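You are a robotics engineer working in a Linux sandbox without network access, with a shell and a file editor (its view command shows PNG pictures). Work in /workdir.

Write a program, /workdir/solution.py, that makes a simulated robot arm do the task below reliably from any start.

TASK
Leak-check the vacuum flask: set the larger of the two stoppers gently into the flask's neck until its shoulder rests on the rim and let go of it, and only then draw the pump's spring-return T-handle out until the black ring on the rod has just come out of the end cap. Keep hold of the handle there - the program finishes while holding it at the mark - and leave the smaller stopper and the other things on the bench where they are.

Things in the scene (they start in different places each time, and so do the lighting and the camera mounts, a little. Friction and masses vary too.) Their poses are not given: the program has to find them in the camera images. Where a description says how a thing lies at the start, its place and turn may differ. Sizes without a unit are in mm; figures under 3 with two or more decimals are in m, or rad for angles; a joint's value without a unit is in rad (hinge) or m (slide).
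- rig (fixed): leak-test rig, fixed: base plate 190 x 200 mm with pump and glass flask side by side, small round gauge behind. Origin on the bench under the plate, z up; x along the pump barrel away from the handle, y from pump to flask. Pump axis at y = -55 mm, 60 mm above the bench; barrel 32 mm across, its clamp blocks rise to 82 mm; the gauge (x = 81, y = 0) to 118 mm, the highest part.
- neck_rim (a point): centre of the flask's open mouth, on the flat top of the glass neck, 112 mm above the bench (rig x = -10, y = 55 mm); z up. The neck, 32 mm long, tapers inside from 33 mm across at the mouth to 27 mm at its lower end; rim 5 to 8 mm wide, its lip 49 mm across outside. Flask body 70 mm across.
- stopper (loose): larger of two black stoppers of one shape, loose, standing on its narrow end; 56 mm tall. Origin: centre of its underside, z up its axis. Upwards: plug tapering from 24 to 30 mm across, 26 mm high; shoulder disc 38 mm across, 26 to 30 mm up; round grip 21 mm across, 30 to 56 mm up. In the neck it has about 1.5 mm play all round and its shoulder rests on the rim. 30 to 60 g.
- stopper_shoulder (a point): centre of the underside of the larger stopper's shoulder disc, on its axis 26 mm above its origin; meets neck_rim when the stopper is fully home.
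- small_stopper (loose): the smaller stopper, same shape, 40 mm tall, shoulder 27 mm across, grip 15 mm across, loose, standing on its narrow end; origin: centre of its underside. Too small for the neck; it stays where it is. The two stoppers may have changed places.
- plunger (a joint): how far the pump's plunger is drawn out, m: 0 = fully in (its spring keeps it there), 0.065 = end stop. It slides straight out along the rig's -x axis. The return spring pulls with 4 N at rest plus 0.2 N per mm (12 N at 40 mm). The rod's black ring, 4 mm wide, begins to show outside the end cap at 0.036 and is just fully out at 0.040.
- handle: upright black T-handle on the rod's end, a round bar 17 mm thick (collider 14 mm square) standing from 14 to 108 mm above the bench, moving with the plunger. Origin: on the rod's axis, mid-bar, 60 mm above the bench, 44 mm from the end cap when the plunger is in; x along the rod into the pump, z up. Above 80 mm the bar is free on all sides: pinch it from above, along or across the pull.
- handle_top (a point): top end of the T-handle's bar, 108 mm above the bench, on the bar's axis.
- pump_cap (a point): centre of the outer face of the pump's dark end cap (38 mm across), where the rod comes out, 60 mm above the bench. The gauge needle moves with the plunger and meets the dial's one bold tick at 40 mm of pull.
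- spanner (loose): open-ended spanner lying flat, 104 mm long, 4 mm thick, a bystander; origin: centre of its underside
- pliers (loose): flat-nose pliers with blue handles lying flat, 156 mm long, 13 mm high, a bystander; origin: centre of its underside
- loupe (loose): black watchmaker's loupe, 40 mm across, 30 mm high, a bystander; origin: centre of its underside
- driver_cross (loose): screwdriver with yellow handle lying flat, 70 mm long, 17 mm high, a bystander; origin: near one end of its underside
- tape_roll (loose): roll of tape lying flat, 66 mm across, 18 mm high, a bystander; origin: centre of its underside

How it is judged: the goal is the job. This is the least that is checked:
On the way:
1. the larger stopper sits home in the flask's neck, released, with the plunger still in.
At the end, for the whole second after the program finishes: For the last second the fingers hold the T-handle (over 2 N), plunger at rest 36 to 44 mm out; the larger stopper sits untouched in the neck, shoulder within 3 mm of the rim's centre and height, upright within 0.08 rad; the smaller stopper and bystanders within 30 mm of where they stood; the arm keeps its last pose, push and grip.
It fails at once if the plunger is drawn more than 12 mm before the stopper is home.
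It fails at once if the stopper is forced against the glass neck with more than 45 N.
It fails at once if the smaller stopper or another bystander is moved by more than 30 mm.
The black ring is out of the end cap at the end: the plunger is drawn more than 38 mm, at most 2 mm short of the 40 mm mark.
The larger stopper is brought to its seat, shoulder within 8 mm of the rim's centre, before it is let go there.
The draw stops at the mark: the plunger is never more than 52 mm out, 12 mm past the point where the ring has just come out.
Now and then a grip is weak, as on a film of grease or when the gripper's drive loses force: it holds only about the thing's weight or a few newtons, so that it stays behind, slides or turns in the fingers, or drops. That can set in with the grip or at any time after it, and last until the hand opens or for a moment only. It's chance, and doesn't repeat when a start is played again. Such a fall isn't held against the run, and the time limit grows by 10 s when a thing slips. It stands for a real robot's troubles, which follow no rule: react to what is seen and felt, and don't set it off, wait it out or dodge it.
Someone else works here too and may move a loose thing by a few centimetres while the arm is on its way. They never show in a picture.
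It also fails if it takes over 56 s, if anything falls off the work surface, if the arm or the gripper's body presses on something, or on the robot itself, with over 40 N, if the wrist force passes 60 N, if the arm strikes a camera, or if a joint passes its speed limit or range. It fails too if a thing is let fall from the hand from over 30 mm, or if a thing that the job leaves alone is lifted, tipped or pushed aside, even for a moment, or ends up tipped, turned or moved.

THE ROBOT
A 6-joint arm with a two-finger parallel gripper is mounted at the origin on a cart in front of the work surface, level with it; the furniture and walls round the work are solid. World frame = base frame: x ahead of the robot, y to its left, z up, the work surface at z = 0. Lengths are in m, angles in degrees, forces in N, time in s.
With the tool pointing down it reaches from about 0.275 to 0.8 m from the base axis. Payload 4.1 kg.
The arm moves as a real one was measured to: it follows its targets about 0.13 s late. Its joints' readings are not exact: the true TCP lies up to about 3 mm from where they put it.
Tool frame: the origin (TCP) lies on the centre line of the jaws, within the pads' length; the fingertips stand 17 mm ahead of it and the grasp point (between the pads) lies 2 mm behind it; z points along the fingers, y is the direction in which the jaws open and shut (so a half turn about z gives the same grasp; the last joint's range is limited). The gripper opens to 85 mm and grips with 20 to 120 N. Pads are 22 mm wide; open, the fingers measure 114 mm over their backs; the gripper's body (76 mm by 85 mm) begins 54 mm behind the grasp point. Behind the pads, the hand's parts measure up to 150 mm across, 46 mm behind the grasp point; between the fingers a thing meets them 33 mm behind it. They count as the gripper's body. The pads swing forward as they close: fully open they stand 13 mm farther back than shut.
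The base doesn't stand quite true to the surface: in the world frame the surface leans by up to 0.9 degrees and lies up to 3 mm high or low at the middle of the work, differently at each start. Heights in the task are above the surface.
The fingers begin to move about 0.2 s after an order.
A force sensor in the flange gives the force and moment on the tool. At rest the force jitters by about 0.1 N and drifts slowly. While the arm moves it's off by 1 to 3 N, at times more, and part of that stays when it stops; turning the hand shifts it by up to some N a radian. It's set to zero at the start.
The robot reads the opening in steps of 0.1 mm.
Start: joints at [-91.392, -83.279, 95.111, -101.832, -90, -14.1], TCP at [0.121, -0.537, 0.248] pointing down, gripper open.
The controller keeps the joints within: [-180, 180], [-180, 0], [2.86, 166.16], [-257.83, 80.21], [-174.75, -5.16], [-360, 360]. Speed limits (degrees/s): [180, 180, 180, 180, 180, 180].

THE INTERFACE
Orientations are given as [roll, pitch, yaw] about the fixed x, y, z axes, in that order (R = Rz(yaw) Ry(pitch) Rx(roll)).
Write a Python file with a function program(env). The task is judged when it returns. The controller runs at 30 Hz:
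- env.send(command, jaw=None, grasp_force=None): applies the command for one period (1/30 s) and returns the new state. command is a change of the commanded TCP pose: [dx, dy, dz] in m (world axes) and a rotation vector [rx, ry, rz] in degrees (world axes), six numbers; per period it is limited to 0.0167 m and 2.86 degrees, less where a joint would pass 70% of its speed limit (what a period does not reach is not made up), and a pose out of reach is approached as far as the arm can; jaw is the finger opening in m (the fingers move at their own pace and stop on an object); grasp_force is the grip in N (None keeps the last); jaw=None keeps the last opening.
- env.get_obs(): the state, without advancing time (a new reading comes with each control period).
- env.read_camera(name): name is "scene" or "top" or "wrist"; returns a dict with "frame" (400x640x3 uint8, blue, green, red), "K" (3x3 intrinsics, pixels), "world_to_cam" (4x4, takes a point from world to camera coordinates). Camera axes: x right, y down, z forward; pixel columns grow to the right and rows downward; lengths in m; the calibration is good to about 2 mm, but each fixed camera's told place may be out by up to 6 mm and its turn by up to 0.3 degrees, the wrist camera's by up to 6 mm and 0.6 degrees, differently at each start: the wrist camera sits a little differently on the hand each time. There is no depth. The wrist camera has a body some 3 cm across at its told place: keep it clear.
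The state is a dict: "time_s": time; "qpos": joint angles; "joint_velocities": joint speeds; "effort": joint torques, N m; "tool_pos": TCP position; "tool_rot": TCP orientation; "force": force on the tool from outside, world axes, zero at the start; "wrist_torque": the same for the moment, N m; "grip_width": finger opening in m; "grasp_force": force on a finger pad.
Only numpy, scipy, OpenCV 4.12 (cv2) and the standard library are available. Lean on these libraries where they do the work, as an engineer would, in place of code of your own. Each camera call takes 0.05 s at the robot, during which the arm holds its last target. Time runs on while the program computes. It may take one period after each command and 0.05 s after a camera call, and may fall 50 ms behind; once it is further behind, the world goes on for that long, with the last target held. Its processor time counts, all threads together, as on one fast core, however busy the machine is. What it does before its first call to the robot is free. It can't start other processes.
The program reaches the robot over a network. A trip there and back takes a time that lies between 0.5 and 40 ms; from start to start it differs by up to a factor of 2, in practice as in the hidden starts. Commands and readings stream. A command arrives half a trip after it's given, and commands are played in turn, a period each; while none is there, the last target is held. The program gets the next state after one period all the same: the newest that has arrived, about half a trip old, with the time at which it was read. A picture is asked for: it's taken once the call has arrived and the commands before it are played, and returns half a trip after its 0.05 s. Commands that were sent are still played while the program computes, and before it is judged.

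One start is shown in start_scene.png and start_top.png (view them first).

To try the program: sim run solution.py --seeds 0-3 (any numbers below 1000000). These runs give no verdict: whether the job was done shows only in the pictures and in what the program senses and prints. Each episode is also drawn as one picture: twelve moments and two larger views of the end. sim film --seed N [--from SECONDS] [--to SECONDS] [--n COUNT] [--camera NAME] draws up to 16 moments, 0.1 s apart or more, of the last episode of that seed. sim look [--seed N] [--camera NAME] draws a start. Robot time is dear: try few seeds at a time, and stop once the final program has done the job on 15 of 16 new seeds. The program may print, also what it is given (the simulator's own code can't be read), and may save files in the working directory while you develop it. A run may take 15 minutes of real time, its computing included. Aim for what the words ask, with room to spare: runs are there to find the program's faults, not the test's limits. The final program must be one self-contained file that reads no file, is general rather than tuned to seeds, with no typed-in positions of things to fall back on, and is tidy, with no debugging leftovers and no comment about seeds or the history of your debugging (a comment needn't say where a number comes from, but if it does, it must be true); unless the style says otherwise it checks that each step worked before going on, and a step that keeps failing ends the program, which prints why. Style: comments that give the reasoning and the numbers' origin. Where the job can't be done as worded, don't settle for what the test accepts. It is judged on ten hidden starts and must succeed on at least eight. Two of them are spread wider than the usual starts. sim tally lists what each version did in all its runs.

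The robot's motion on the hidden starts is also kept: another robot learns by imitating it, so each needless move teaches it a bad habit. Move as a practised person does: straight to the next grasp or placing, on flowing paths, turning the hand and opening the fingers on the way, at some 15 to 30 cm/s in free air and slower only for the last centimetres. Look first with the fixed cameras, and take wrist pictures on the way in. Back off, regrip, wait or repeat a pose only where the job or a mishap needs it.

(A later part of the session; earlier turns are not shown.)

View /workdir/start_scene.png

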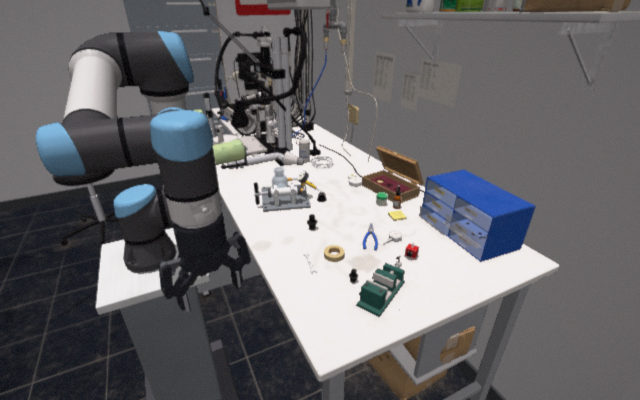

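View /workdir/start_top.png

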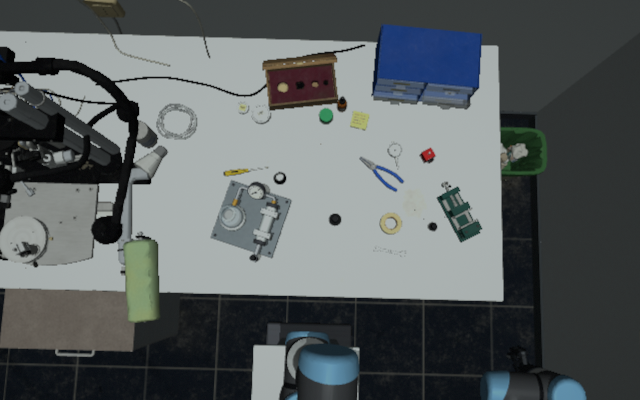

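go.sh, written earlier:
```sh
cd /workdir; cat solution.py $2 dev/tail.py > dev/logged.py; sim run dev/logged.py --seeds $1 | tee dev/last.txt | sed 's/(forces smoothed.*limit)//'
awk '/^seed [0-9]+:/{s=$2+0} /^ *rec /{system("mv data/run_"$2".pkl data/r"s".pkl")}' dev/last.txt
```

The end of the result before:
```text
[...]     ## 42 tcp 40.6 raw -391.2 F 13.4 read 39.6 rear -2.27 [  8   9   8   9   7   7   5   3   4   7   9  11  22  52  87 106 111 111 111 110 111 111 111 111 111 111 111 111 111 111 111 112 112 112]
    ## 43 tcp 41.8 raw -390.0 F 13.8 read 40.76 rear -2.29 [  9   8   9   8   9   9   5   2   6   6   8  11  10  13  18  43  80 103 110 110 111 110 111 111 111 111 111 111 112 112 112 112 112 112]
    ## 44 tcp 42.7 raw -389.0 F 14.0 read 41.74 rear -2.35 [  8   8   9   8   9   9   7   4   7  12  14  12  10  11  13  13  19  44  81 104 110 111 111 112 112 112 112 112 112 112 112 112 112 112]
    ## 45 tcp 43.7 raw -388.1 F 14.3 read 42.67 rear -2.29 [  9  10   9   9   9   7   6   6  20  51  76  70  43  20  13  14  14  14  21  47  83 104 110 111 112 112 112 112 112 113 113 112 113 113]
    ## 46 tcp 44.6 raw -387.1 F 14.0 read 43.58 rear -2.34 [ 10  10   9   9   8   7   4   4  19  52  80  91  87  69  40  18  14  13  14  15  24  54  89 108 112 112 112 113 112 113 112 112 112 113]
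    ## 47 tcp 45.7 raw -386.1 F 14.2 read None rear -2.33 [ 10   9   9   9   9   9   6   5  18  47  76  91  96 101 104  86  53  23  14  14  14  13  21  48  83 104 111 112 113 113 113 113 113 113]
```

```bash
cd /workdir; python3 dev/tr.py 6 3.7 5.6 1 | cut -c1-70; python3 - <<'E'
import pickle,numpy as np
for s in range(2,14):
    ev=[e[1] for e in pickle.load(open(f'data/r{s}.pkl','rb')) if e[0]=='send']
    o=max(ev,key=lambda o:np.linalg.norm(o['force']));h=[o['grasp_force'] for o in ev if .0195<o['grip_width']<.021]
    print(s,round(o['time_s'],2),o['force'].round(),round(o['grip_width'],4),np.percentile(h,[3,50,97]).round())
E
```

```text
3.72 [ 472.1 -185.5   54.7] [-0.2 -0.7 -0.2] 22.9 0.0
3.75 [ 472.1 -185.5   54.7] [-0.6 -1.2  3.3] 20.0 22.5
3.78 [ 472.1 -185.5   54.7] [-1.1 -0.6  2.6] 20.0 22.5
3.82 [ 472.1 -185.5   54.7] [-1.1 -0.6  3.1] 20.0 22.5
3.85 [ 472.1 -185.5   54.7] [-1.1 -0.5  2.7] 20.0 22.5
3.88 [ 472.1 -185.5   54.7] [-0.9 -0.5  3. ] 20.0 22.5
3.92 [ 472.1 -185.5   54.7] [-0.4 -0.6  1.6] 20.0 22.5
3.95 [ 472.1 -185.5   54.7] [-0.1 -0.8 -0.4] 20.0 22.3
3.98 [ 472.  -185.5   55.1] [-0.1 -0.6 -1.9] 20.4 9.7
4.02 [ 471.9 -185.4   56.1] [ 0.5 -1.  -1.5] 20.7 3.0
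4.05 [ 471.9 -185.4   57.9] [ 0.8 -0.6 -0.9] 20.7 1.9
4.08 [ 471.9 -185.3   60.7] [-1.1 -1.3 -1.9] 19.8 23.7
4.12 [ 472.2 -185.5   63.4] [ 0.1 -0.3  3.2] 19.8 23.7
4.15 [ 472.6 -185.7   63.4] [ 1.5 -1.   1.2] 19.8 23.7
4.18 [ 472.4 -185.7   61.5] [ 1.  -0.  -0.5] 19.8 23.7
4.22 [ 472.1 -185.5   59.5] [ 0.8 -0.2 -1. ] 19.8 23.7
4.25 [ 471.9 -185.4   58.1] [ 0.9 -0.2 -0.9] 19.8 23.7
4.28 [ 472.2 -185.6   57.6] [-3.   2.2 20.9] 19.8 25.8
4.32 [ 472.4 -185.8   57.5] [-5.7  2.3 25.2] 19.8 26.3
4.35 [ 472.4 -185.8   57.5] [-6.8  3.4 26.6] 19.8 26.5
4.38 [ 472.5 -185.9   57.5] [-7.1  3.1 27.4] 19.8 26.6
4.42 [ 472.5 -185.9   57.5] [-7.3  3.1 27.6] 19.8 26.6
4.45 [ 472.5 -185.9   57.5] [-7.3  3.5 27.3] 19.8 26.6
4.48 [ 472.5 -185.9   57.5] [-7.6  3.1 27.3] 19.8 26.6
4.52 [ 472.5 -185.9   57.5] [-7.6  3.  27.4] 19.8 26.6
4.55 [ 472.5 -185.9   57.5] [-7.6  3.  27.8] 19.8 26.6
4.58 [ 472.5 -185.9   57.5] [-7.2  3.3 28. ] 19.8 26.6
4.62 [ 472.5 -185.9   57.5] [-7.6  3.  27.8] 19.8 26.6
4.65 [ 472.4 -185.8   57.3] [ 0.5 -0.9  0.3] 22.3 0.0
4.68 [ 472.2 -185.6   56.7] [-0.4 -1.1  0.2] 26.9 0.0
4.72 [ 472.  -185.4   56.4] [ 0.4 -0.8 -0.1] 28.9 0.0
4.75 [ 472.  -185.4   56.2] [ 0.1 -1.2  0.2] 29.0 0.0
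4.78 [ 472.  -185.4   56.1] [ 0.1 -1.2  0.5] 29.0 0.0
4.82 [ 472.  -185.4   56.1] [ 0.3 -0.6  0.5] 29.0 0.0
4.85 [ 472.  -185.4   56. ] [ 0.1 -0.7  0.2] 29.0 0.0
4.88 [ 472.  -185.4   55.9] [ 0.1 -0.3  0.1] 29.0 0.0
4.92 [ 472.  -185.4   55.7] [ 0.2 -0.8 -0. ] 29.0 0.0
4.95 [ 472.  -185.4   55.5] [ 0.2 -0.6  0.1] 29.0 0.0
4.98 [ 472.  -185.5   55.3] [-0.1 -1.1 -0.2] 29.0 0.0
5.02 [ 472.  -185.5   55.2] [-0.5 -0.5  0.6] 26.6 0.0
5.05 [ 472.1 -185.5   55. ] [-0.1 -0.6  0.2] 21.9 0.0
5.08 [ 472.1 -185.5   54.9] [-1.6 -0.4  5.1] 20.0 22.8
5.12 [ 472.2 -185.6   54.9] [-1.9  0.2  6.4] 20.0 22.9
5.15 [ 472.2 -185.6   54.9] [-2.   0.6  6.3] 20.0 23.0
5.18 [ 472.2 -185.6   54.9] [-2.4  0.3  6.9] 20.0 23.0
5.22 [ 472.2 -185.6   54.9] [-2.3  0.5  7.1] 20.0 23.0
5.25 [ 472.2 -185.6   54.9] [-2.4  0.1  7.1] 20.0 23.0
5.28 [ 472.2 -185.6   55. ] [-1.8 -0.1  4. ] 20.0 22.7
5.32 [ 472.1 -185.5   55.2] [ 0.3 -0.8 -1.2] 20.0 22.3
5.35 [ 472.  -185.4   56.2] [ 0.2 -0.4 -1.8] 20.0 22.3
5.38 [ 471.9 -185.3   57.9] [ 0.8 -0.4 -2.1] 20.0 22.3
5.42 [ 471.9 -185.3   60.8] [ 1.1 -1.2 -2.6] 20.0 22.3
5.45 [ 471.9 -185.2   64.6] [ 1.2 -0.9 -1.8] 20.0 22.3
5.48 [ 471.9 -185.2   69.6] [ 2.  -1.7 -1.7] 20.0 22.3
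5.52 [ 472.  -185.    75.7] [ 1.  -0.7 -0.7] 20.0 22.3
5.55 [ 472.1 -184.8   82.9] [ 1.1 -1.7  0.9] 20.0 22.3
5.58 [ 472.3 -184.5   90.9] [ 1.8 -1.9 -0.5] 20.0 22.3
2 7.93 [-7. -2. 14.] 0.0201 [21. 21. 21.]
3 11.62 [12.  6. -5.] 0.0123 [16. 17. 23.]
4 14.09 [14.  1. -3.] 0.0123 [ 6. 23. 23.]
5 11.33 [15. -0. -4.] 0.0123 [21. 21. 21.]
6 4.58 [-7.  3. 28.] 0.0198 [22. 22. 27.]
7 11.63 [14. -2. -1.] 0.0124 [ 7.  8. 22.]
8 8.3 [-6. -1. 14.] 0.0207 [ 8. 11. 22.]
9 7.7 [-9. -6. 15.] 0.02 [22. 22. 22.]
10 8.03 [-7. -0. 16.] 0.02 [21. 21. 29.]
11 11.03 [-8. -3. 15.] 0.02 [ 6. 23. 23.]
12 9.48 [-43.   7.  45.] 0.0133 [22. 22. 22.]
13 7.97 [-7. -1. 15.] 0.02 [22. 22. 23.]
```

```bash
cd /workdir; PYTHONPATH=dev python3 - <<'E'
from ed import *
rep("""            arm.halt()
            arm.settle()
            arm.release(GRIP""","""            # Back down by feel, since the stopper may have slid and been caught again lower.
            arm.halt(arm.command)
            self.lower_until_touch(grasp, creep=arm.target[2] - grasp[2], beyond=0)
            arm.release(GRIP""")
between("    def halt(self)","    def close",'''    def halt(self, pose=None):
        """Stop short, by default taking back what the hand hasn't yet followed of the command."""
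        pose = np.r_[self.position, self.command[3:]] if pose is None else pose
        self.recent.extend([pose] * self.WINDOW)
        self.step(pose)

''')
rep("def lower_until_touch(self, goal, creep):","def lower_until_touch(self, goal, creep, beyond=9 * MM):")
rep("to 8 mm below it.\n","to `beyond` below it.\n\n        The default covers a weak grip, which slides 5 mm before the fingertips meet the disc.")
rep("-8 * MM * UP","-beyond * UP")
rep("""        # The first search covers""","""        # A view of a single mark serves only its own moment, and mustn't crowd out fuller ones.
        self.sightings = [s for s in self.sightings if len(s[1]) > 1]
        # The first search covers""")
rep("DRAW = 40.8 * MM      #","DRAW = 41 * MM        #")
E
cat > dev/x_drop.py <<'E'

_st={'n':0,'t':0}
_w=LeakCheck.watch_stopper
def _ws(self):
    a=self.arm
    if 'at' not in _st: _st['at']=int(self.stopper.shoulder[0]*1e6)%24+10
    _st['n']+=1
    if _st['n']==_st['at']: a.jaw=.023;print('DROP',a.position*1e3)
    if _st['n']==_st['at']+4: a.jaw=0.
    _w(self)
LeakCheck.watch_stopper=_ws
E
bash dev/go.sh 14-17 dev/x_drop.py | grep -v 'rec '
```

```text
seed 14: ran (29.05 s, 0.63 s of it while the program computed)
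  peaks : {'wrist_N': 15.63, 'joint_speed': 0.69}
  printed:
      2.77 fit_stopper (7ms) 0.93 [ 601.9 -244.8   30. ] d[-0.6 -2.1  4. ] ax[ 0.   0.  57.3]
      3.23 fit_stopper (7ms) 0.98 [ 602.2 -244.7   29.3] d[-0.3 -0.8 -0.8] ax[ 0.   0.  57.3]
      4.16 close (21ms) 20.0 grip 21.7
    DROP [ 574.2 -131.   220.8]
      5.73 sight_rig (7ms) True n=5 neck[522.9  66.8 110.8] handle[456.7 -64.8 107.2] tilt[-0.5  0.4]
      5.73 fit_stopper (7ms) 0.17 [545.7 -16.6 186.4] d[ -0.    0.1 -14.5] ax[-2.   7.6 56.8]
    5.8 s: the stopper slipped out of the fingers
      6.14 fit_stopper (12ms) 0.29 [524.1  -1.9  62. ] d[ 3.1 -3.3 25.6] ax[ 0.   0.  57.3]
      6.26 fit_stopper (7ms) 0.96 [514.7   1.8  40.3] d[ 1.3 -1.7 11.4] ax[-51.8   1.3  24.4]
      6.26 fit_stopper (6ms) 0.81 [514.9   1.7  41.4] d[ 1.2 -1.8 12.5] ax[-55.7   5.6 -12.2]
      6.26 fit_stopper (7ms) 0.53 [511.9   2.1  40.3] d[ 0.2 -1.  11.4] ax[54.5 -5.6 16.7]
      6.26 fit_stopper (8ms) 0.30 [511.9   0.7  43.5] d[ 0.6 -2.5 14.5] ax[ 53.7   0.2 -19.9]
      6.51 fit_stopper (8ms) 0.19 [463.    8.1  39.1] d[ 3.5 -3.2 -1.1] ax[-51.1   8.4  24.5]
      6.64 fit_stopper (12ms) 0.34 [460.    7.3  63.9] d[10.  -5.3 38.5] ax[ 0.   0.  57.3]
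      6.74 fit_stopper (7ms) 0.97 [444.    7.9  22. ] d[ 0.4 -1.8  4.1] ax[-32.  -38.3 -28.2]
      6.74 fit_stopper (7ms) 0.58 [442.    9.6  14.3] d[-2.9 -0.3 -3.6] ax[-21.8 -50.8  15.2]
      6.74 fit_stopper (10ms) 0.38 [437.5   8.9   7. ] d[ -6.4  -0.2 -10.9] ax[29.6 45.4 18.6]
      6.99 fit_stopper (11ms) 0.82 [411.1  37.   23.6] d[ 0.3 -1.2  1.6] ax[-34.7 -38.8 -23.9]
      7.24 fit_stopper (7ms) 0.86 [408.5  38.4  22.3] d[-0.8 -0.5 -1.3] ax[-35.9 -39.8 -20.3]
      7.48 fit_stopper (11ms) 0.93 [407.9  39.6  20. ] d[-1.3 -0.1 -2.3] ax[-34.1 -44.4 -12.2]
      9.66 fit_stopper (7ms) 0.43 [406.1  43.5   9.5] d[  2.4   4.8 -10.5] ax[-24.3 -50.7 -11.2]
      10.04 fit_stopper (12ms) 0.36 [403.6  38.7  18.9] d[-0.5 -0.4 -1.1] ax[-24.8 -51.2  -7. ]
    10.0 s: the stopper is not where it was seen
      10.16 fit_stopper (8ms) 0.40 [404.9  43.3  23.6] d[ 0.5  2.5 -1.8] ax[ 0.   0.  57.3]
      10.28 fit_stopper (11ms) 0.95 [405.   41.8  17.9] d[-0.2  0.4 -0. ] ax[-23.2 -49.9  16. ]
      10.28 fit_stopper (10ms) 0.45 [404.2  39.7  17.3] d[-0.1 -0.6 -0.6] ax[ 26.4  48.7 -14.7]
      10.28 fit_stopper (10ms) 0.35 [404.9  41.9  13.5] d[ 0.3  2.3 -4.4] ax[-25.  -50.2 -11.8]
      10.28 fit_stopper (10ms) 0.25 [403.2  38.3  15.2] d[-0.1 -0.7 -2.7] ax[26.3 49.3 12.7]
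      10.53 fit_stopper (5ms) 0.95 [405.1  41.9  17.6] d[-0.2  0.2 -0.2] ax[-23.2 -49.9  15.9]
      10.83 fit_stopper (7ms) 0.95 [405.1  41.8  17.6] d[-0.1  0.2 -0.1] ax[-23.2 -50.   15.8]
      11.21 fit_stopper (7ms) 0.92 [405.   41.7  18. ] d[-0.4 -0.1  0.4] ax[-22.9 -50.   16. ]
      12.14 close (21ms) 19.8 grip 22.9
      14.53 fit_stopper (6ms) 0.93 [ 601.7 -246.7   76.1] d[-1.3 -2.9 -0.9] ax[ 0.4  2.3 57.3]
      15.82 lower_until_touch (55ms) -1.51
      18.84 fit_stopper (8ms) 0.99 [ 604.5 -246.4   29.4] d[ 0.  -1.4  1.5] ax[ 0.   0.  57.3]
      19.28 fit_stopper (8ms) 0.99 [ 604.3 -246.4   29.2] d[-0.1 -1.  -0.2] ax[ 0.   0.  57.3]
      20.22 close (24ms) 20.0 grip 22.1
      21.79 sight_rig (6ms) True n=5 neck[522.7  66.8 111. ] handle[456.5 -64.9 107.4] tilt[-0.5  0.4]
      21.79 fit_stopper (5ms) 0.98 [546.8 -20.2 197.9] d[-0.1  0.2 -2.4] ax[ 0.3  0.3 57.3]
      22.24 sight_rig (9ms) True n=3 neck[523.4  67.3 110.6] handle[457.1 -64.2 107.1] tilt[-0.5  0.5]
      22.24 fit_stopper (6ms) 0.98 [526.3  57.8 175.9] d[-0.   0.1 -0.3] ax[ 0.3  0.5 57.3]
      23.77 lower_until_touch (72ms) -0.01
      24.36 sight_rig (7ms) True n=3 neck[523.6  67.3 110.6] handle[457.3 -64.3 107.2] tilt[-0.5  0.5]
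      24.36 fit_stopper (7ms) 0.98 [524.6  67.4 111.6] d[ 0.2 -1.5  1. ] ax[ 0.   0.  57.3]
      25.99 close (23ms) 12.9 grip 54.3
      26.07 sight_rig (9ms) True n=1 neck[522.8  67.8 110.6] handle[456.4 -63.7 107.2] tilt[-0.4  0.4]
      27.18 sight_rig (8ms) True n=1 neck[522.8  67.8 110.4] handle[456.3 -63.7 106.9] tilt[-0.4  0.4]
      27.18 read_draw (0ms) 39.9 tcp-draw [39.7  0.5  5.6]
      27.69 sight_rig (11ms) True n=1 neck[522.8  67.8 110.4] handle[456.3 -63.6 106.8] tilt[-0.4  0.4]
      27.69 read_draw (0ms) 40.9 tcp-draw [40.8  0.6  5.6]
    holding the handle at the mark: the ring shows 40.9 mm of draw
seed 15: ran (24.84 s, 0.26 s of it while the program computed)
  peaks : {'wrist_N': 15.99, 'joint_speed': 0.38}
  printed:
      2.32 fit_stopper (7ms) 0.96 [ 511.  -351.2   18.7] d[ 1.4  1.7 -7.3] ax[ 0.   0.  57.3]
      2.74 fit_stopper (7ms) 0.92 [ 510.3 -351.7   17.2] d[ 0.1 -0.4 -1.5] ax[ 0.   0.  57.3]
      3.71 close (26ms) 20.1 grip 22.0
    DROP [ 512.3 -259.9  199.1]
    5.1 s: the stopper slipped out of the fingers
      5.76 fit_stopper (11ms) 0.82 [ 512.1 -109.2   26.6] d[-0.7 -0.1  8.1] ax[-5.3 56.  10.8]
      5.76 fit_stopper (7ms) 0.71 [ 512.3 -108.9   23.7] d[-0.4 -0.1  5.2] ax[ -2.8  55.4 -14.5]
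      5.76 fit_stopper (7ms) 0.41 [ 509.9 -105.7   21.4] d[-1.8  1.1  2.9] ax[  4.5 -54.6 -16.7]
      5.76 fit_stopper (10ms) 0.37 [ 514.9 -105.5   15.6] d[ 3.1  1.4 -2.9] ax[  5.2 -55.   15.4]
      6.03 fit_stopper (8ms) 0.73 [ 511.7 -105.8   18.4] d[ 1.4 -0.  -8.1] ax[-8.  54.8 14.7]
      6.28 fit_stopper (8ms) 0.78 [ 511.8 -105.7   17.5] d[ 0.6 -0.1 -0.9] ax[-8.2 54.2 16.8]
      7.17 fit_stopper (7ms) 0.58 [ 511.9 -106.9   12.4] d[ 1.  -1.7 -5.1] ax[-7.  55.7 11.3]
      7.60 fit_stopper (8ms) 0.63 [ 511.4 -107.1   14.2] d[0.2 0.4 1.8] ax[-6.5 56.9  2.5]
      8.53 close (21ms) 19.7 grip 23.1
      11.10 fit_stopper (5ms) 0.82 [ 510.  -351.4   64.1] d[-0.1 -0.1 -0.4] ax[12.5  9.2 55.2]
      12.17 lower_until_touch (45ms) 1.9
      13.93 fit_stopper (8ms) 0.99 [ 509.4 -353.4   19.6] d[ 0.5 -0.   0.4] ax[ 0.  -0.  57.3]
      14.32 fit_stopper (3ms) 0.97 [ 509.1 -353.3   17.8] d[ 0.5 -0.  -1.8] ax[ 0.  -0.  57.3]
      15.29 close (22ms) 20.1 grip 21.1
      17.82 sight_rig (5ms) True n=4 neck[524.4 239.2 108.4] handle[397.5 164.5 105.4] tilt[0.4 0. ]
      17.82 fit_stopper (7ms) 1.00 [519.1 147.4 198.2] d[-0.  -0.   1.1] ax[-0.3 -1.  57.3]
      18.24 sight_rig (7ms) True n=3 neck[523.5 236.1 110. ] handle[396.5 161.5 105.5] tilt[-0.1 -0.2]
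      18.24 fit_stopper (6ms) 1.00 [521.5 223.4 176.8] d[0.  0.  0.9] ax[-0.2 -0.7 57.3]
      19.98 lower_until_touch (80ms) -2.57
      20.61 sight_rig (7ms) True n=3 neck[523.4 234.1 112.7] handle[396.4 159.6 108.1] tilt[-0.2 -0.2]
      20.61 fit_stopper (7ms) 0.73 [523.1 234.8 112.2] d[ 0.4 -0.  -0.5] ax[ 0.   0.  57.3]
      22.21 close (24ms) 12.9 grip 54.2
      22.31 sight_rig (11ms) True n=1 neck[522.3 234.8 110.9] handle[395.3 160.  106.7] tilt[-0.  -0.1]
      23.47 sight_rig (11ms) True n=1 neck[522.3 235.  110.8] handle[395.4 160.2 106.5] tilt[-0.1 -0.1]
      23.47 read_draw (0ms) 41.1 tcp-draw [40.8  0.2  4.8]
    holding the handle at the mark: the ring shows 41.1 mm of draw
seed 16: ran (15.19 s, 3.57 s of it while the program computed)
  peaks : {'wrist_N': 2.23, 'joint_speed': 0.25}; upsets: ['stopper was moved 20 mm at 2.4 s']
  printed:
      3.10 fit_stopper (11ms) 0.94 [579.5 -33.   30.1] d[-0.3 -0.6  4.1] ax[ 0.   0.  57.3]
      3.48 fit_stopper (7ms) 0.97 [579.8 -32.9  29.6] d[ 1.2  1.2 -0.5] ax[ 0.   0.  57.3]
      4.42 close (25ms) 20.0 grip 23.1
    DROP [596.5  38.5 217.4]
      5.66 sight_rig (5ms) True n=4 neck[633.6 197.3 111.9] handle[525.3  97.4 109.5] tilt[0.3 0.6]
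      5.66 fit_stopper (3ms) 0.91 [610.1  98.8 199.3] d[ 0.1  0.6 -1.4] ax[-0.  -0.1 57.3]
    5.8 s: the stopper slipped out of the fingers
      6.47 fit_stopper (11ms) 0.24 [708.4 139.    8.1] d[  8.4   2.2 -21.9] ax[-26.7  49.1  12.7]
      6.66 fit_stopper (11ms) 0.20 [576.6 210.4  25.3] d[-0.4  2.5 -4.8] ax[ -2.2  54.4 -17.9]
      6.66 fit_stopper (7ms) 0.22 [577.4 209.8  35.8] d[0.6 0.4 5.8] ax[ 14.6 -53.4  14.8]
      8.30 fit_stopper (19ms) 0.18 [704.  127.1  31.8] d[ 0.1 -3.4  1.7] ax[ 47.5 -28.4  14.9]
      8.30 fit_stopper (11ms) 0.20 [711.  132.4   9.6] d[  7.8   2.7 -20.4] ax[ 52.7 -11.1 -19.4]
      10.25 fit_stopper (11ms) 0.30 [506.  118.7   0.9] d[ -2.7   4.2 -18.1] ax[ 37.3 -40.5 -16. ]
      10.25 fit_stopper (10ms) 0.31 [512.4 112.2  21.5] d[ 0.2 -1.2  2.5] ax[-40.4  38.   14.3]
      10.25 fit_stopper (9ms) 0.20 [503.8 117.8  -2.6] d[ -5.1   3.6 -21.7] ax[ 33.7 -43.5 -16. ]
      11.95 fit_stopper (7ms) 0.27 [501.6 104.7  19.8] d[1.6 1.  0.8] ax[ 52.7 -15.4 -16.3]
      11.95 fit_stopper (9ms) 0.29 [506.4 100.1  25.6] d[ 3.1 -1.4  6.5] ax[-52.2  19.   14.1]
      11.95 fit_stopper (10ms) 0.48 [480.8 108.2 -10. ] d[-15.7   4.3 -29. ] ax[ 52.7 -15.7  16.2]
      11.95 fit_stopper (8ms) 0.41 [486.4 107.8  -1.4] d[-10.3   4.  -20.4] ax[-52.5  13.5 -18.5]
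      13.57 fit_stopper (12ms) 0.29 [709.1 214.6  25.6] d[ 1.9  2.5 -4.4] ax[-55.    5.6 -15.2]
      13.57 fit_stopper (9ms) 0.41 [714.7 216.   16.5] d[  4.3   2.2 -13.5] ax[55.   0.6 16.1]
      13.57 fit_stopper (9ms) 0.36 [715.8 215.2  12.3] d[  5.7   2.7 -17.7] ax[ 54.    1.4 -19.1]
      13.57 fit_stopper (11ms) 0.42 [718.6 219.3   8.8] d[  7.7   7.4 -21.3] ax[-55.8  -1.8  12.7]
    stopped: the stopper can't be found again
seed 17: ran (31.85 s, 0.86 s of it while the program computed)
  peaks : {'wrist_N': 35.83, 'joint_speed': 0.7}
  printed:
      2.23 fit_stopper (7ms) 1.00 [ 428.3 -282.2   23. ] d[ 0.6  1.5 -3. ] ax[ 0.   0.  57.3]
      2.62 fit_stopper (7ms) 1.00 [ 428.6 -281.9   22.7] d[ 0.2  0.6 -0.3] ax[ 0.   0.  57.3]
      3.55 close (23ms) 20.0 grip 22.8
    DROP [ 454.3 -193.6  210.8]
    5.0 s: the stopper slipped out of the fingers
      7.33 fit_stopper (7ms) 0.97 [ 637.2 -201.    17.1] d[ 1.6  0.3 -1.4] ax[  3.7 -55.2  14.8]
      7.33 fit_stopper (9ms) 0.75 [ 636.2 -201.3   19.5] d[0.7 1.2 1. ] ax[ 18.5 -51.5 -16.8]
      7.33 fit_stopper (6ms) 0.95 [ 637.2 -201.    17.1] d[ 1.6  1.8 -1.4] ax[  3.7 -55.2  14.8]
      7.33 fit_stopper (9ms) 0.37 [ 638.1 -204.4   14. ] d[ 2.5  0.2 -4.5] ax[-8.9 55.1 13.1]
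      7.58 fit_stopper (8ms) 0.94 [ 637.5 -201.1   16.6] d[ 1.1  1.2 -0.5] ax[  3.5 -55.2  15. ]
      10.34 fit_stopper (8ms) 0.95 [ 638.1 -200.6   18.7] d[0.5 0.4 2.1] ax[  4.1 -55.3  14.4]
      10.71 fit_stopper (8ms) 0.97 [ 638.1 -200.5   19.2] d[0.5 0.4 0.5] ax[  3.9 -55.3  14.6]
      11.64 close (21ms) 20.0 grip 25.5
      13.83 fit_stopper (6ms) 0.78 [ 433.7 -283.5   72.5] d[ 0.2 -3.1 -1.4] ax[ 0.1 -0.7 57.3]
      15.20 lower_until_touch (57ms) 1.27
      18.52 fit_stopper (4ms) 0.99 [ 436.9 -280.6   22.8] d[ 0.4  1.  -1.3] ax[-0.   0.  57.3]
      18.93 fit_stopper (8ms) 1.00 [ 436.8 -280.8   23. ] d[0.1 0.5 0.2] ax[-0.   0.  57.3]
      19.86 close (21ms) 20.1 grip 21.0
      21.65 sight_rig (7ms) True n=3 neck[540.2  88.4 113.4] handle[433.4 -13.1 110. ] tilt[ 0.4 -0. ]
      21.65 fit_stopper (7ms) 0.57 [515.5   0.2 199.2] d[ 0.   0.4 -5. ] ax[-0.  -0.5 57.3]
      22.11 sight_rig (6ms) True n=3 neck[540.5  87.9 114. ] handle[433.7 -13.6 110. ] tilt[ 0.2 -0.2]
      22.11 fit_stopper (7ms) 0.56 [538.2  79.8 176.8] d[ 0.1  0.8 -5.7] ax[-0.  -0.4 57.3]
      23.41 lower_until_touch (58ms) 5.6
      23.51 fit_stopper (10ms) 0.62 [544.3  88.8 114.6] d[ 0.1  0.7 -4.6] ax[-0.1 -1.9 57.3]
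      24.13 sight_rig (7ms) True n=3 neck[540.5  87.6 114. ] handle[433.9 -14.1 109.6] tilt[ 0.  -0.3]
      24.13 fit_stopper (7ms) 0.86 [541.8  87.6 113.6] d[-0.1  0.2 -0.4] ax[ 0.   0.  57.3]
      25.83 close (24ms) 12.7 grip 52.0
      25.93 sight_rig (9ms) True n=1 neck[539.3  88.7 114. ] handle[432.6 -12.8 109.5] tilt[ 0.1 -0.4]
      27.12 sight_rig (9ms) True n=1 neck[539.2  88.9 113.8] handle[432.4 -12.6 109. ] tilt[ 0.  -0.4]
      27.12 read_draw (0ms) None tcp-draw [37.   0.1  2.2]
    27.2 s: the black ring is not seen at the end cap
      28.59 close (20ms) 12.7 grip 54.0
      28.68 sight_rig (8ms) True n=1 neck[539.1  88.6 114. ] handle[432.3 -12.9 109.5] tilt[ 0.1 -0.4]
      29.84 sight_rig (17ms) True n=1 neck[539.2  88.7 113.8] handle[432.5 -12.8 109.1] tilt[ 0.  -0.4]
      29.84 read_draw (0ms) 38.16 tcp-draw [37.5 -0.1  2.4]
      30.48 sight_rig (8ms) True n=1 neck[539.3  88.7 113.8] handle[432.5 -12.8 109. ] tilt[ 0.  -0.4]
      30.48 read_draw (0ms) 40.9 tcp-draw [40.3 -0.   2.3]
    holding the handle at the mark: the ring shows 40.9 mm of draw
seed 14 drawn, picture: /workdir/pics/film_35_14.png
seed 15 drawn, picture: /workdir/pics/film_35_15.png
seed 16 drawn, picture: /workdir/pics/film_35_16.png
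seed 17 drawn, picture: /workdir/pics/film_35_17.png
4 run
```

```bash
cd /workdir; python3 dev/tr.py 16; cp pics/b.png pics/c.png; python3 dev/tr.py 15 19.2 20.3 2
cat > dev/t8.py <<'E'
from rp import *
C,S,look=load(15);n=len(C)
p,e,nn=S.pads;print(len(p),((S.pad_view.project(p,S.mount@S.hand_to_cam)-e)*nn).sum(1).std(),np.linalg.inv(S.mount@S.hand_to_cam)[:3,3]*1e3)
for i in range(n-5,n):
    v=look(i);S.sight_rig(v,1);_,m,px=S.sightings[-1]
    print(apply(S.rig,NECK)*1e3,np.degrees(S.x*S.SPREAD)[[0,1,2,6,7,8]],[(a[:2]*1e3,b) for a,b in zip(m,v.project(apply(S.rig,m))-px)])
E
python3 dev/t8.py
```

View /workdir/pics/c.png

View /workdir/pics/b.png

```text
19.21 [523.5 236.1 145. ] [-0.2 -1.7  1.3] 20.3 17.2
19.27 [523.5 236.1 142.5] [-0.9 -1.2  0.3] 20.3 17.2
19.34 [523.4 236.  140.4] [-0.1 -0.4  1.6] 20.3 17.2
19.41 [523.4 236.  138.9] [0.4 0.2 0.9] 20.3 17.2
19.48 [523.4 236.  137.9] [ 0.5 -0.6  1.2] 20.3 17.2
19.54 [523.5 236.  137.1] [ 0.2 -0.9  1.9] 20.3 17.3
19.61 [523.5 236.  136.5] [-0.3 -1.1  1.7] 20.3 17.2
19.68 [523.5 236.  135.9] [-0.4 -1.1  2.8] 20.3 17.2
19.74 [523.5 236.1 135.3] [-0.  -0.6  2.9] 20.3 17.2
19.81 [523.5 236.1 134.6] [-0.1 -0.3  2.8] 20.3 17.2
19.88 [523.5 236.1 134. ] [-0.1  0.   2.3] 20.3 17.2
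19.94 [523.6 236.1 133.5] [-3.3 -1.  10.7] 20.4 19.3
20.01 [523.7 236.2 133.3] [-6.2 -1.6 17.5] 20.6 19.2
20.07 [523.7 236.3 133.5] [-3.2  0.3  9.3] 20.6 14.1
20.14 [523.6 236.3 133.6] [-1.1  0.7  3.9] 20.6 11.2
20.21 [523.6 236.3 133.6] [-0.2  0.5  3.1] 20.6 10.6
20.27 [523.6 236.2 133.6] [ 0.6 -0.2  0.6] 27.7 0.0
46 0.19850126788972272 [  78.71   14.84 -120.29]
[524.45 239.23 108.37] [-0.19 -0.04 -0.13 -0.18  0.4   0.19] [(array([-78., -88.]), array([0.3 , 0.16])), (array([-78.,  88.]), array([-0.01,  0.09])), (array([ 88., -88.]), array([-0.66,  0.18])), (array([75.5, -0.4]), array([ 0.3 , -0.34]))]
[523.48 236.1  109.96] [-0.33 -0.08 -0.12  0.24  0.01  0.13] [(array([-78.,  88.]), array([ 0.19, -0.35])), (array([88., 88.]), array([-0.1, -0.3])), (array([75.5, -0.4]), array([0.04, 0.67]))]
[523.42 234.08 112.65] [-0.46 -0.02 -0.14  0.23 -0.09  0.09] [(array([-78.,  88.]), array([-0.64, -0.26])), (array([88., 88.]), array([0.13, 0.05])), (array([75.5, -0.4]), array([0.49, 0.4 ]))]
[522.25 234.82 110.89] [-0.55 -0.16 -0.08  0.12  0.01  0.2 ] [(array([-78., -88.]), array([-0.15,  0.38]))]
[522.32 234.97 110.83] [-0.51 -0.15 -0.07  0.16 -0.01  0.21] [(array([-78., -88.]), array([-0.15,  0.35]))]
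```

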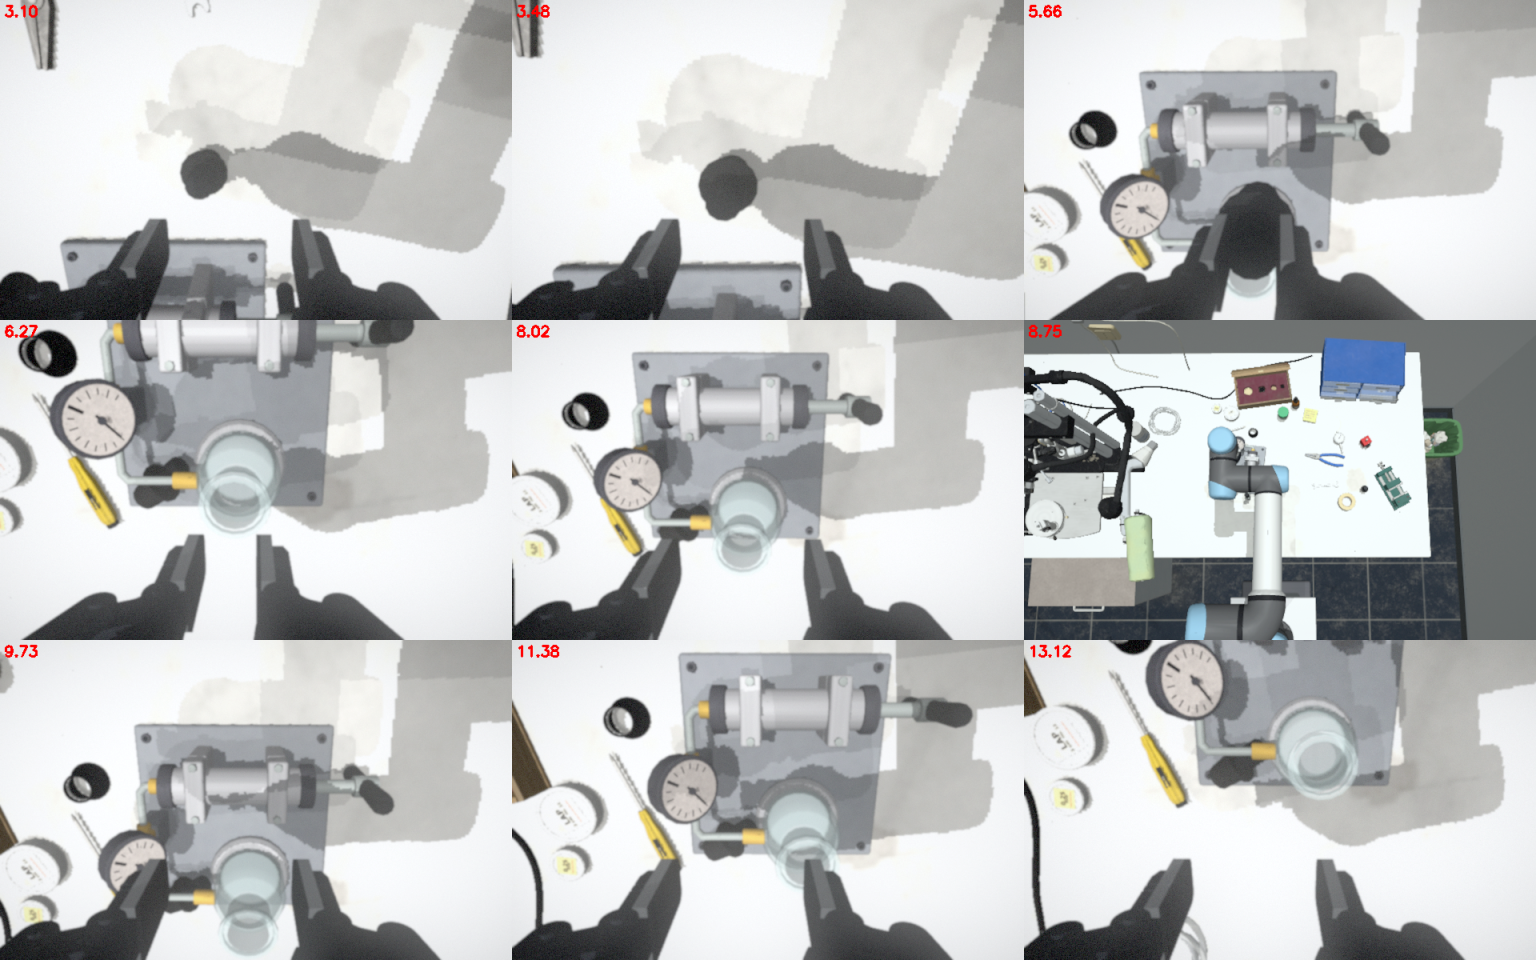

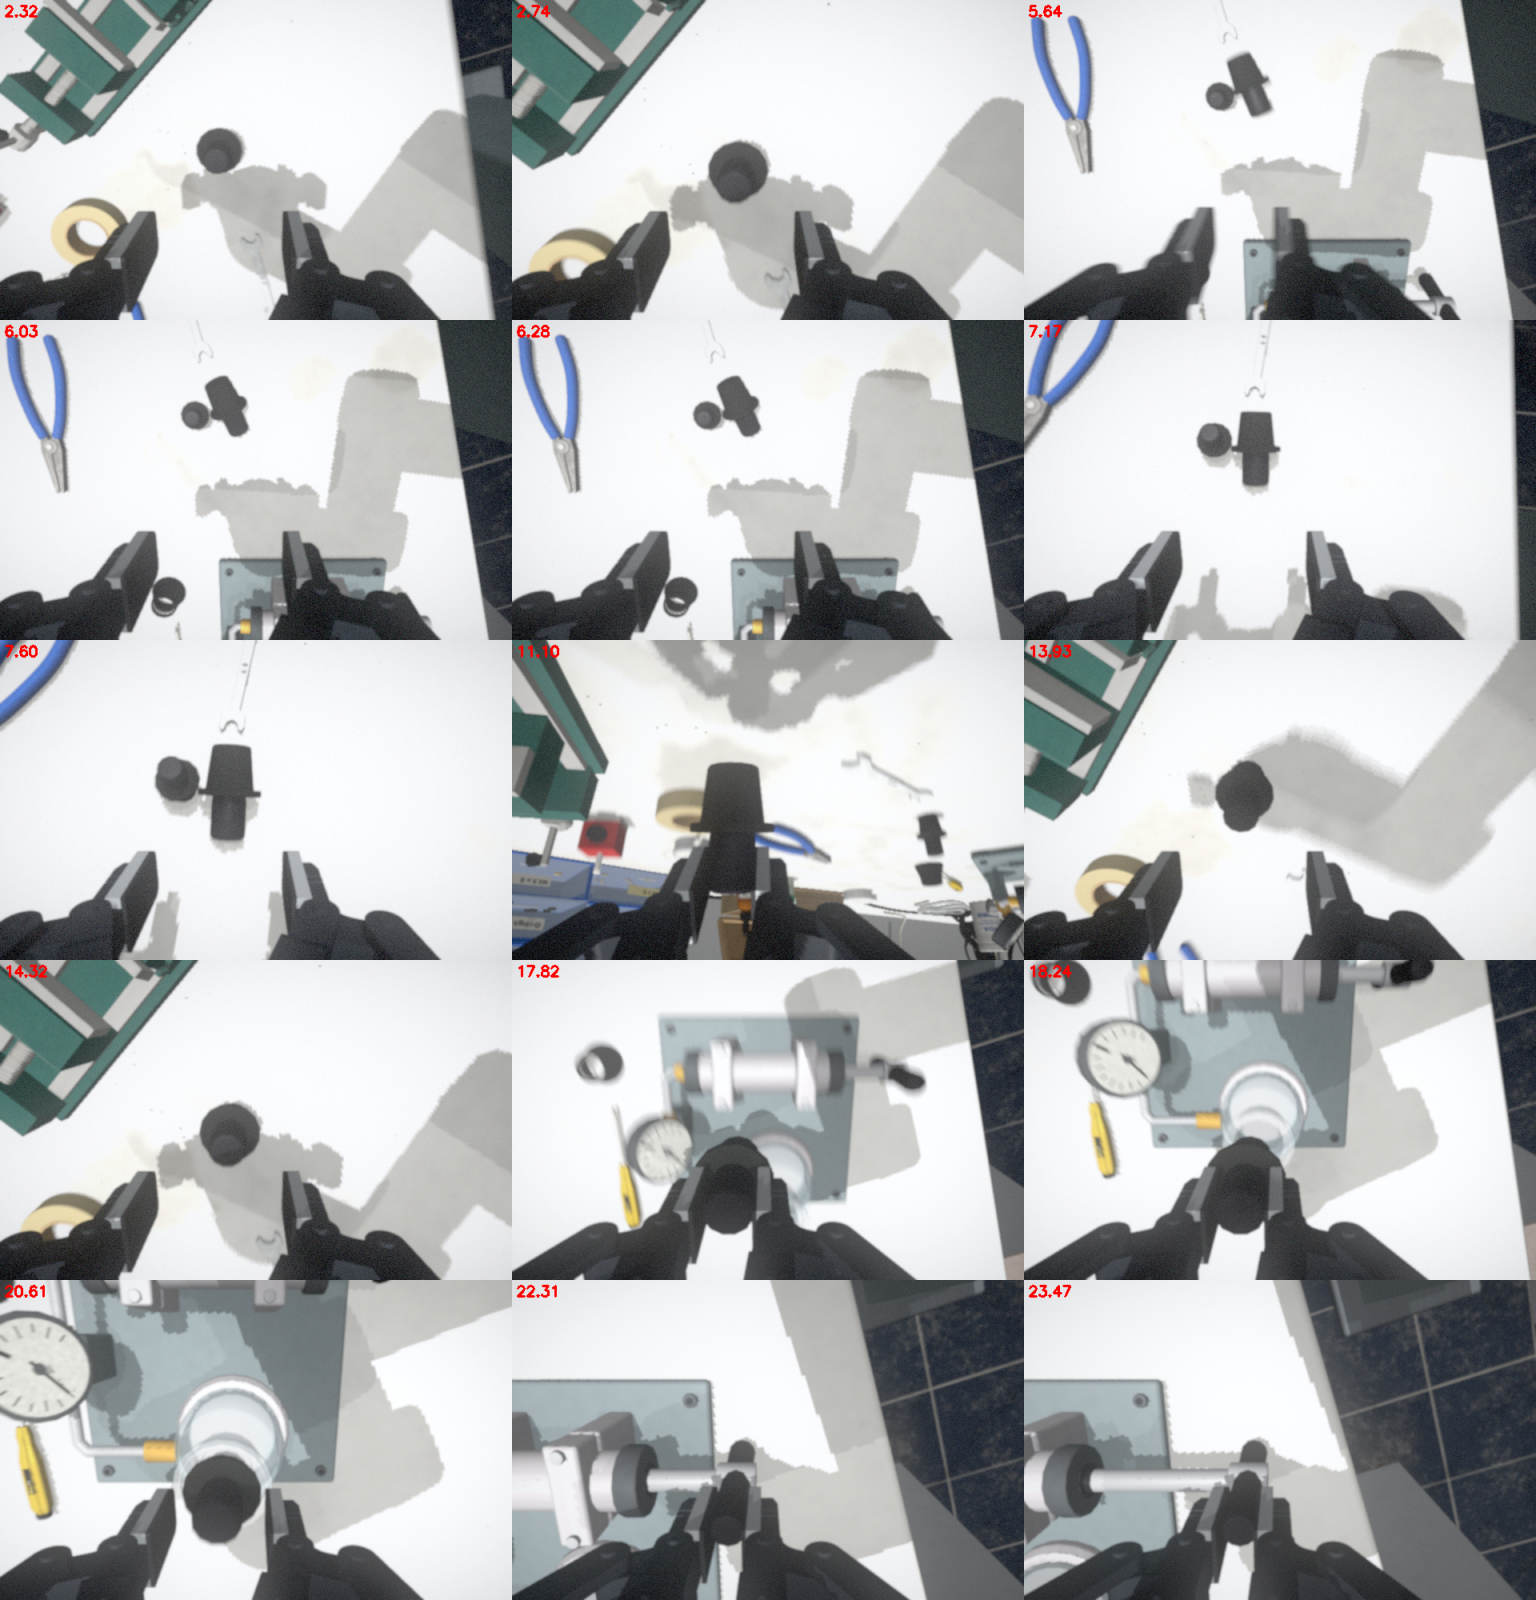

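```bash
cd /workdir; PYTHONPATH=dev python3 - <<'E'
from ed import *
between("            # The arm's own error was seen","            errors = [(view",'''            # The arm's own error and motion blur were seen to differ by 2 mm between views.  Older
            # ones may therefore shift, and the rig is placed as it appears in the newest.
            drifts = np.r_[np.zeros(3), scaled[12:] * 2 * MM].reshape(-1, 3)
''')
rep("5 mm off its disc","6 mm off its disc");rep("DISC_THICKNESS + 5 * MM","DISC_THICKNESS + 6 * MM")
rep("beyond=9 * MM","beyond=10 * MM");rep("slides 5 mm","slides 6 mm")
between("    def gate_pose","    def lift_off",'''    def gate_pose(self, gap=15 * MM):
        """The stopper upright with its tip `gap` above the neck."""
        return self.placing_pose(self.on_rig(NECK) + (PLUG_LENGTH + gap) * UP, self.work_yaw())

''')
rep("""        arm.follow(path + correction, self.watch_stopper)
""","""        arm.follow(path + correction, self.watch_stopper)
        if self.survey.sightings:  # on down a little, so that the next picture is free of sideways blur
            arm.move(self.gate_pose(7 * MM), speed=LOWERING, end_speed=LOWERING, watch=self.watch_stopper)
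""")
rep("error[2] < 10 * MM","error[2] < 16 * MM")
rep("creep * UP)], 0.045)","creep * UP)], LOWERING)")
rep("FAST = 0.28  # m/s in free air","FAST = 0.28       # m/s in free air\nLOWERING = 0.045  # m/s for the stopper's last centimetres")
rep("""            if len(widths) > 10 and widths[-4] - widths[-1] < 0.3 * MM:  # they start 0.2 s late
""","""            started = widths[-1] < widths[0] - MM or len(widths) > 16  # they start 0.2 s late
            if started and np.ptp(widths[-4:]) < 0.3 * MM:
""")
rep("    def halt(self",'''    def make_up_shortfall(self):
        """With the hand leaning a joint can reach its speed cap, and the controller drops travel."""
        self.settle()
        shift = self.command[:3] - self.position
        turn = (Rotation.from_matrix(hand_frame(self.command)[:3, :3])
                * Rotation.from_euler("xyz", self.state["tool_rot"], degrees=True).inv()).as_rotvec(degrees=True)
        periods = int(max(np.linalg.norm(shift) / MM, np.linalg.norm(turn) / 0.5))
        for _ in range(periods):
            self.state = self.env.send(np.r_[shift, turn] / periods)

    def halt(self''')
rep("""        arm.jaw = STOPPER_JAW
        grasp""","""        # A fallen stopper tends to come to rest against other things, so open less for it.
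        arm.jaw = STOPPER_JAW if is_upright(self.stopper) else GRIP_WIDTH + 14 * MM
        grasp""")
rep("""        arm.move(swing, swing, backed(grasp, 65 * MM), end_speed=0.16)
""","""        leaning = abs(arm.target[4]) + abs(grasp[4]) > 5
        arm.move(swing, swing, backed(grasp, 65 * MM), end_speed=0.16)
        if leaning:
            arm.make_up_shortfall()
""")
rep("""hover, watch=self.watch_stopper)
""","""hover, speed=0.2, watch=self.watch_stopper)
        arm.make_up_shortfall()
""")
rep("for turn in (0, 30, -30, 60, -60, 90, -90)])","for turn in (0, 40, -40, 80, -80, 120, -120, 180)])")
rep("""        poses = [pose for pose in poses if clearance(pose, bulk) > 0]
        if not poses:
            raise GiveUp("the stopper is too close to the rig for the hand to get at it")
""","""        # The wrist, about 0.26 m behind the TCP, has to stay within the arm's reach.
        poses = [pose for pose in poses
                 if clearance(pose, bulk) > 0 and 0.27 < np.linalg.norm(backed(pose, 0.26)[:2]) < 0.82]
        if not poses:
            raise GiveUp("the stopper is out of reach or too close to the rig for the hand")
""")
between("        _, rough = match_stopper(view, before, reach)","        if agreement < 0.55",'''        if is_upright(before):
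            guesses, turns = [before], ()
        else:
            guesses, turns = lying(before.shoulder, [yaw_of(before.axis)]), rolling_turns(before)
        agreement, stopper = max((fit_stopper(view, match_stopper(view, guess, reach)[1], ANY_SHIFT, turns)
                                  for guess in guesses), key=lambda fit: fit[0])
''')
rep("fit_stopper(view, guess, 8 * MM * np.eye(3), turns(guess))","fit_stopper(view, guess, ANY_SHIFT, turns(guess))")
rep("def match_stopper(","ANY_SHIFT = 8 * MM * np.eye(3)  # for fit_stopper: the bench's height is known to about this\n\n\ndef match_stopper(")
between("def lying(","def rolling_turns",'''def lying(shoulder, yaws=range(0, 360, 20)):
    """The ways its shape lets it lie: on disc and plug (axis 15 degrees up), or disc and grip (18 down)."""
    return [Stopper(shoulder, np.cos(rise) * heading(yaw) + np.sin(rise) * UP)
            for rise in np.radians([15, -18]) for yaw in yaws]


''')
rep("accept(lying(place, self.floor_at(place)), rolling_turns)","accept(lying(np.r_[place, self.floor_at(place) + DISC_RADIUS]), rolling_turns)")
rep("DISC_THICKNESS = 4","DISC_RADIUS = 19 * MM\nDISC_THICKNESS = 4")
between("        if not (self.search(self.survey.look())","        # A stopper on its side",'''        if not (self.search(self.survey.look()) or search_from(arm.target, 0.26)
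                or any(search_from(place, 0.22) for place in self.hints())):
            raise GiveUp("the stopper can't be found again")
''')
rep("from above the last known place, then wherever the top camera hints","from higher up, then wherever the fixed cameras hint")
rep("    def find_stopper_again(",'''    def hints(self):
        """Up to three places where a fixed camera sees something new that looks like the stopper."""
        found = []
        for name in ("top", "scene"):
            view = View(self.env.read_camera(name))
            for place in self.new_dark_things(view, 20)[:8]:
                guesses = [standing(place)] + lying(np.r_[place, DISC_RADIUS], range(0, 360, 45))
                found.append((max(match_stopper(view, g, 10 * MM)[0] for g in guesses), place))
        return [place for likeness, place in sorted(found, key=lambda f: -f[0])[:3] if likeness > 0.75]

    def find_stopper_again(''')
rep("""            arm.release(HANDLE_JAW)
        else""","""            arm.settle()
            arm.release(HANDLE_JAW)
        else""")
rep("""        if abs(self.arm.state["grip_width"] - BAR_WIDTH) > 4 * MM:
""","""        state = self.arm.state
        if abs(state["grip_width"] - BAR_WIDTH) > 4 * MM or state["grasp_force"] < 0.4 * HANDLE_SQUEEZE:
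""")
rep("""            if draw is None:
                raise Mishap("the black ring is not seen at the end cap")
""","""            by_hand = HANDLE_TOP[0] - apply(np.linalg.inv(self.survey.rig), view.hand[:3, 3])[0]
            if draw is None or abs(draw - by_hand) > 3 * MM:
                raise Mishap("the black ring is not seen where the hand has drawn it")
""")
E
cat >> dev/x_drop.py <<'E'
_wh=LeakCheck.watch_handle
def _wh2(self):
    _st['t']+=1
    if _st['t']==12: self.arm.jaw=.03;self.arm.step(self.arm.target);self.arm.step(self.arm.target);self.arm.jaw=0.;print('LOOSEN')
    _wh(self)
LeakCheck.watch_handle=_wh2
E
bash dev/go.sh 17-20 dev/x_drop.py | grep -v 'rec \|fit_st\|drawn'
```

```text
seed 17: ran (29.2 s, 0.26 s of it while the program computed)
  peaks : {'wrist_N': 16.5, 'joint_speed': 0.63}
  printed:
      3.52 close (21ms) 20.0 grip 22.8
    DROP [ 445.1 -225.9  198.4]
    4.9 s: the stopper slipped out of the fingers
      9.28 close (14ms) 19.1 grip 19.5
      13.73 lower_until_touch (43ms) 0.42
      17.76 close (21ms) 20.0 grip 23.1
      19.58 sight_rig (9ms) True n=3 neck[540.1  88.2 113.3] handle[433.2 -13.2 109.6] tilt[ 0.3 -0.2]
      20.24 sight_rig (5ms) True n=3 neck[540.4  87.9 114.1] handle[433.6 -13.7 110. ] tilt[ 0.2 -0.3]
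      21.61 lower_until_touch (69ms) -0.85
      22.24 sight_rig (9ms) True n=3 neck[540.6  87.9 114.3] handle[433.8 -13.6 110.1] tilt[ 0.2 -0.3]
      23.91 close (21ms) 12.7 grip 54.2
      24.00 sight_rig (9ms) True n=1 neck[539.2  88.5 113.9] handle[432.4 -12.9 109.7] tilt[ 0.2 -0.3]
    LOOSEN
    24.7 s: the grip on the handle gave way
      26.57 close (21ms) 12.7 grip 53.9
      26.66 sight_rig (7ms) True n=1 neck[539.3  88.8 113.9] handle[432.4 -12.7 109.7] tilt[ 0.2 -0.3]
      27.82 sight_rig (8ms) True n=1 neck[539.2  88.8 113.7] handle[432.4 -12.6 109.4] tilt[ 0.1 -0.3]
      27.82 read_draw (0ms) 41.86 tcp-draw [41.2  0.8  6.1]
    holding the handle at the mark: the ring shows 41.9 mm of draw
seed 18: ran (30.24 s, 0.28 s of it while the program computed)
  peaks : {'wrist_N': 20.3, 'joint_speed': 0.48}; upsets: ['stopper was moved 35 mm at 2.1 s']
  printed:
      3.83 close (20ms) 20.0 grip 21.7
    DROP [ 535.8 -137.   206.7]
    5.3 s: the stopper slipped out of the fingers
      8.77 close (16ms) 19.8 grip 23.5
      13.28 lower_until_touch (41ms) 0.76
      17.07 close (23ms) 20.0 grip 21.4
    17.2 s: the grip on the stopper is weak
      18.01 lower_until_touch (37ms) 14.0
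      18.91 close (20ms) 20.0 grip 23.2
      21.06 sight_rig (10ms) True n=5 neck[647.8 242.8 114.4] handle[523.2 164.2 108.8] tilt[-0.6 -0.2]
      21.71 sight_rig (7ms) True n=3 neck[648.7 241.  114.9] handle[524.1 162.5 109.7] tilt[-0.5 -0.1]
      22.88 lower_until_touch (65ms) 1.32
      23.46 sight_rig (9ms) True n=3 neck[648.6 241.1 116.2] handle[524.  162.5 111. ] tilt[-0.5 -0.1]
      25.09 close (26ms) 12.9 grip 54.2
      25.18 sight_rig (13ms) True n=1 neck[647.4 242.3 114.9] handle[522.8 163.8 109.7] tilt[-0.5 -0. ]
    LOOSEN
    25.8 s: the grip on the handle gave way
      27.68 close (24ms) 12.9 grip 53.9
      27.76 sight_rig (11ms) True n=1 neck[647.4 242.2 114.9] handle[522.8 163.7 109.7] tilt[-0.5 -0. ]
      28.88 sight_rig (10ms) True n=1 neck[647.5 242.5 114.8] handle[522.9 164.  109.5] tilt[-0.5 -0.1]
      28.88 read_draw (0ms) 41.07 tcp-draw [41.   0.9  5.3]
    holding the handle at the mark: the ring shows 41.1 mm of draw
seed 19: stopped at 12.42 s: the arm or the gripper's body pressed on something with over 40 N (arm wrist1 on bench_c0) (12.42 s, 0.24 s of it while the program computed)
  peaks : {'wrist_N': 7.1, 'joint_speed': 0.7}
  printed:
      3.98 close (24ms) 20.0 grip 22.6
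    DROP [ 576.3 -297.2  129.4]
    5.0 s: the stopper slipped out of the fingers
      8.85 close (20ms) 19.8 grip 23.2
seed 20: ran (31.44 s, 0.5 s of it while the program computed)
  peaks : {'wrist_N': 15.14, 'joint_speed': 0.5}; upsets: ['stopper was moved 26 mm at 1.5 s']
  printed:
      3.61 close (23ms) 20.0 grip 22.5
    DROP [ 447.3 -146.6  212.4]
    5.1 s: the stopper slipped out of the fingers
      10.91 close (19ms) 19.8 grip 22.1
      15.53 lower_until_touch (45ms) 0.67
      20.27 close (19ms) 20.0 grip 21.3
      22.29 sight_rig (7ms) True n=3 neck[558.3 195.6 111.4] handle[463.   83.3 107.6] tilt[-0.3  0.4]
      22.94 sight_rig (6ms) True n=3 neck[558.9 196.1 109.9] handle[463.4  83.9 106.6] tilt[-0.4  0.7]
      24.11 lower_until_touch (60ms) 1.66
      24.69 sight_rig (7ms) True n=3 neck[558.7 195.9 110.2] handle[463.2  83.7 106.9] tilt[-0.4  0.7]
      26.32 close (21ms) 12.9 grip 54.3
      26.40 sight_rig (10ms) True n=1 neck[558.1 195.9 110.2] handle[462.6  83.8 106.8] tilt[-0.4  0.7]
    LOOSEN
    27.1 s: the grip on the handle gave way
      28.90 close (23ms) 12.9 grip 54.1
      28.98 sight_rig (12ms) True n=1 neck[558.2 196.1 110.2] handle[462.7  83.9 106.9] tilt[-0.4  0.7]
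      30.08 sight_rig (9ms) True n=1 neck[558.1 196.2 110.1] handle[462.5  84.  106.7] tilt[-0.4  0.7]
      30.08 read_draw (0ms) 41.33 tcp-draw [41.   0.3  6.6]
    holding the handle at the mark: the ring shows 41.3 mm of draw
4 run
```

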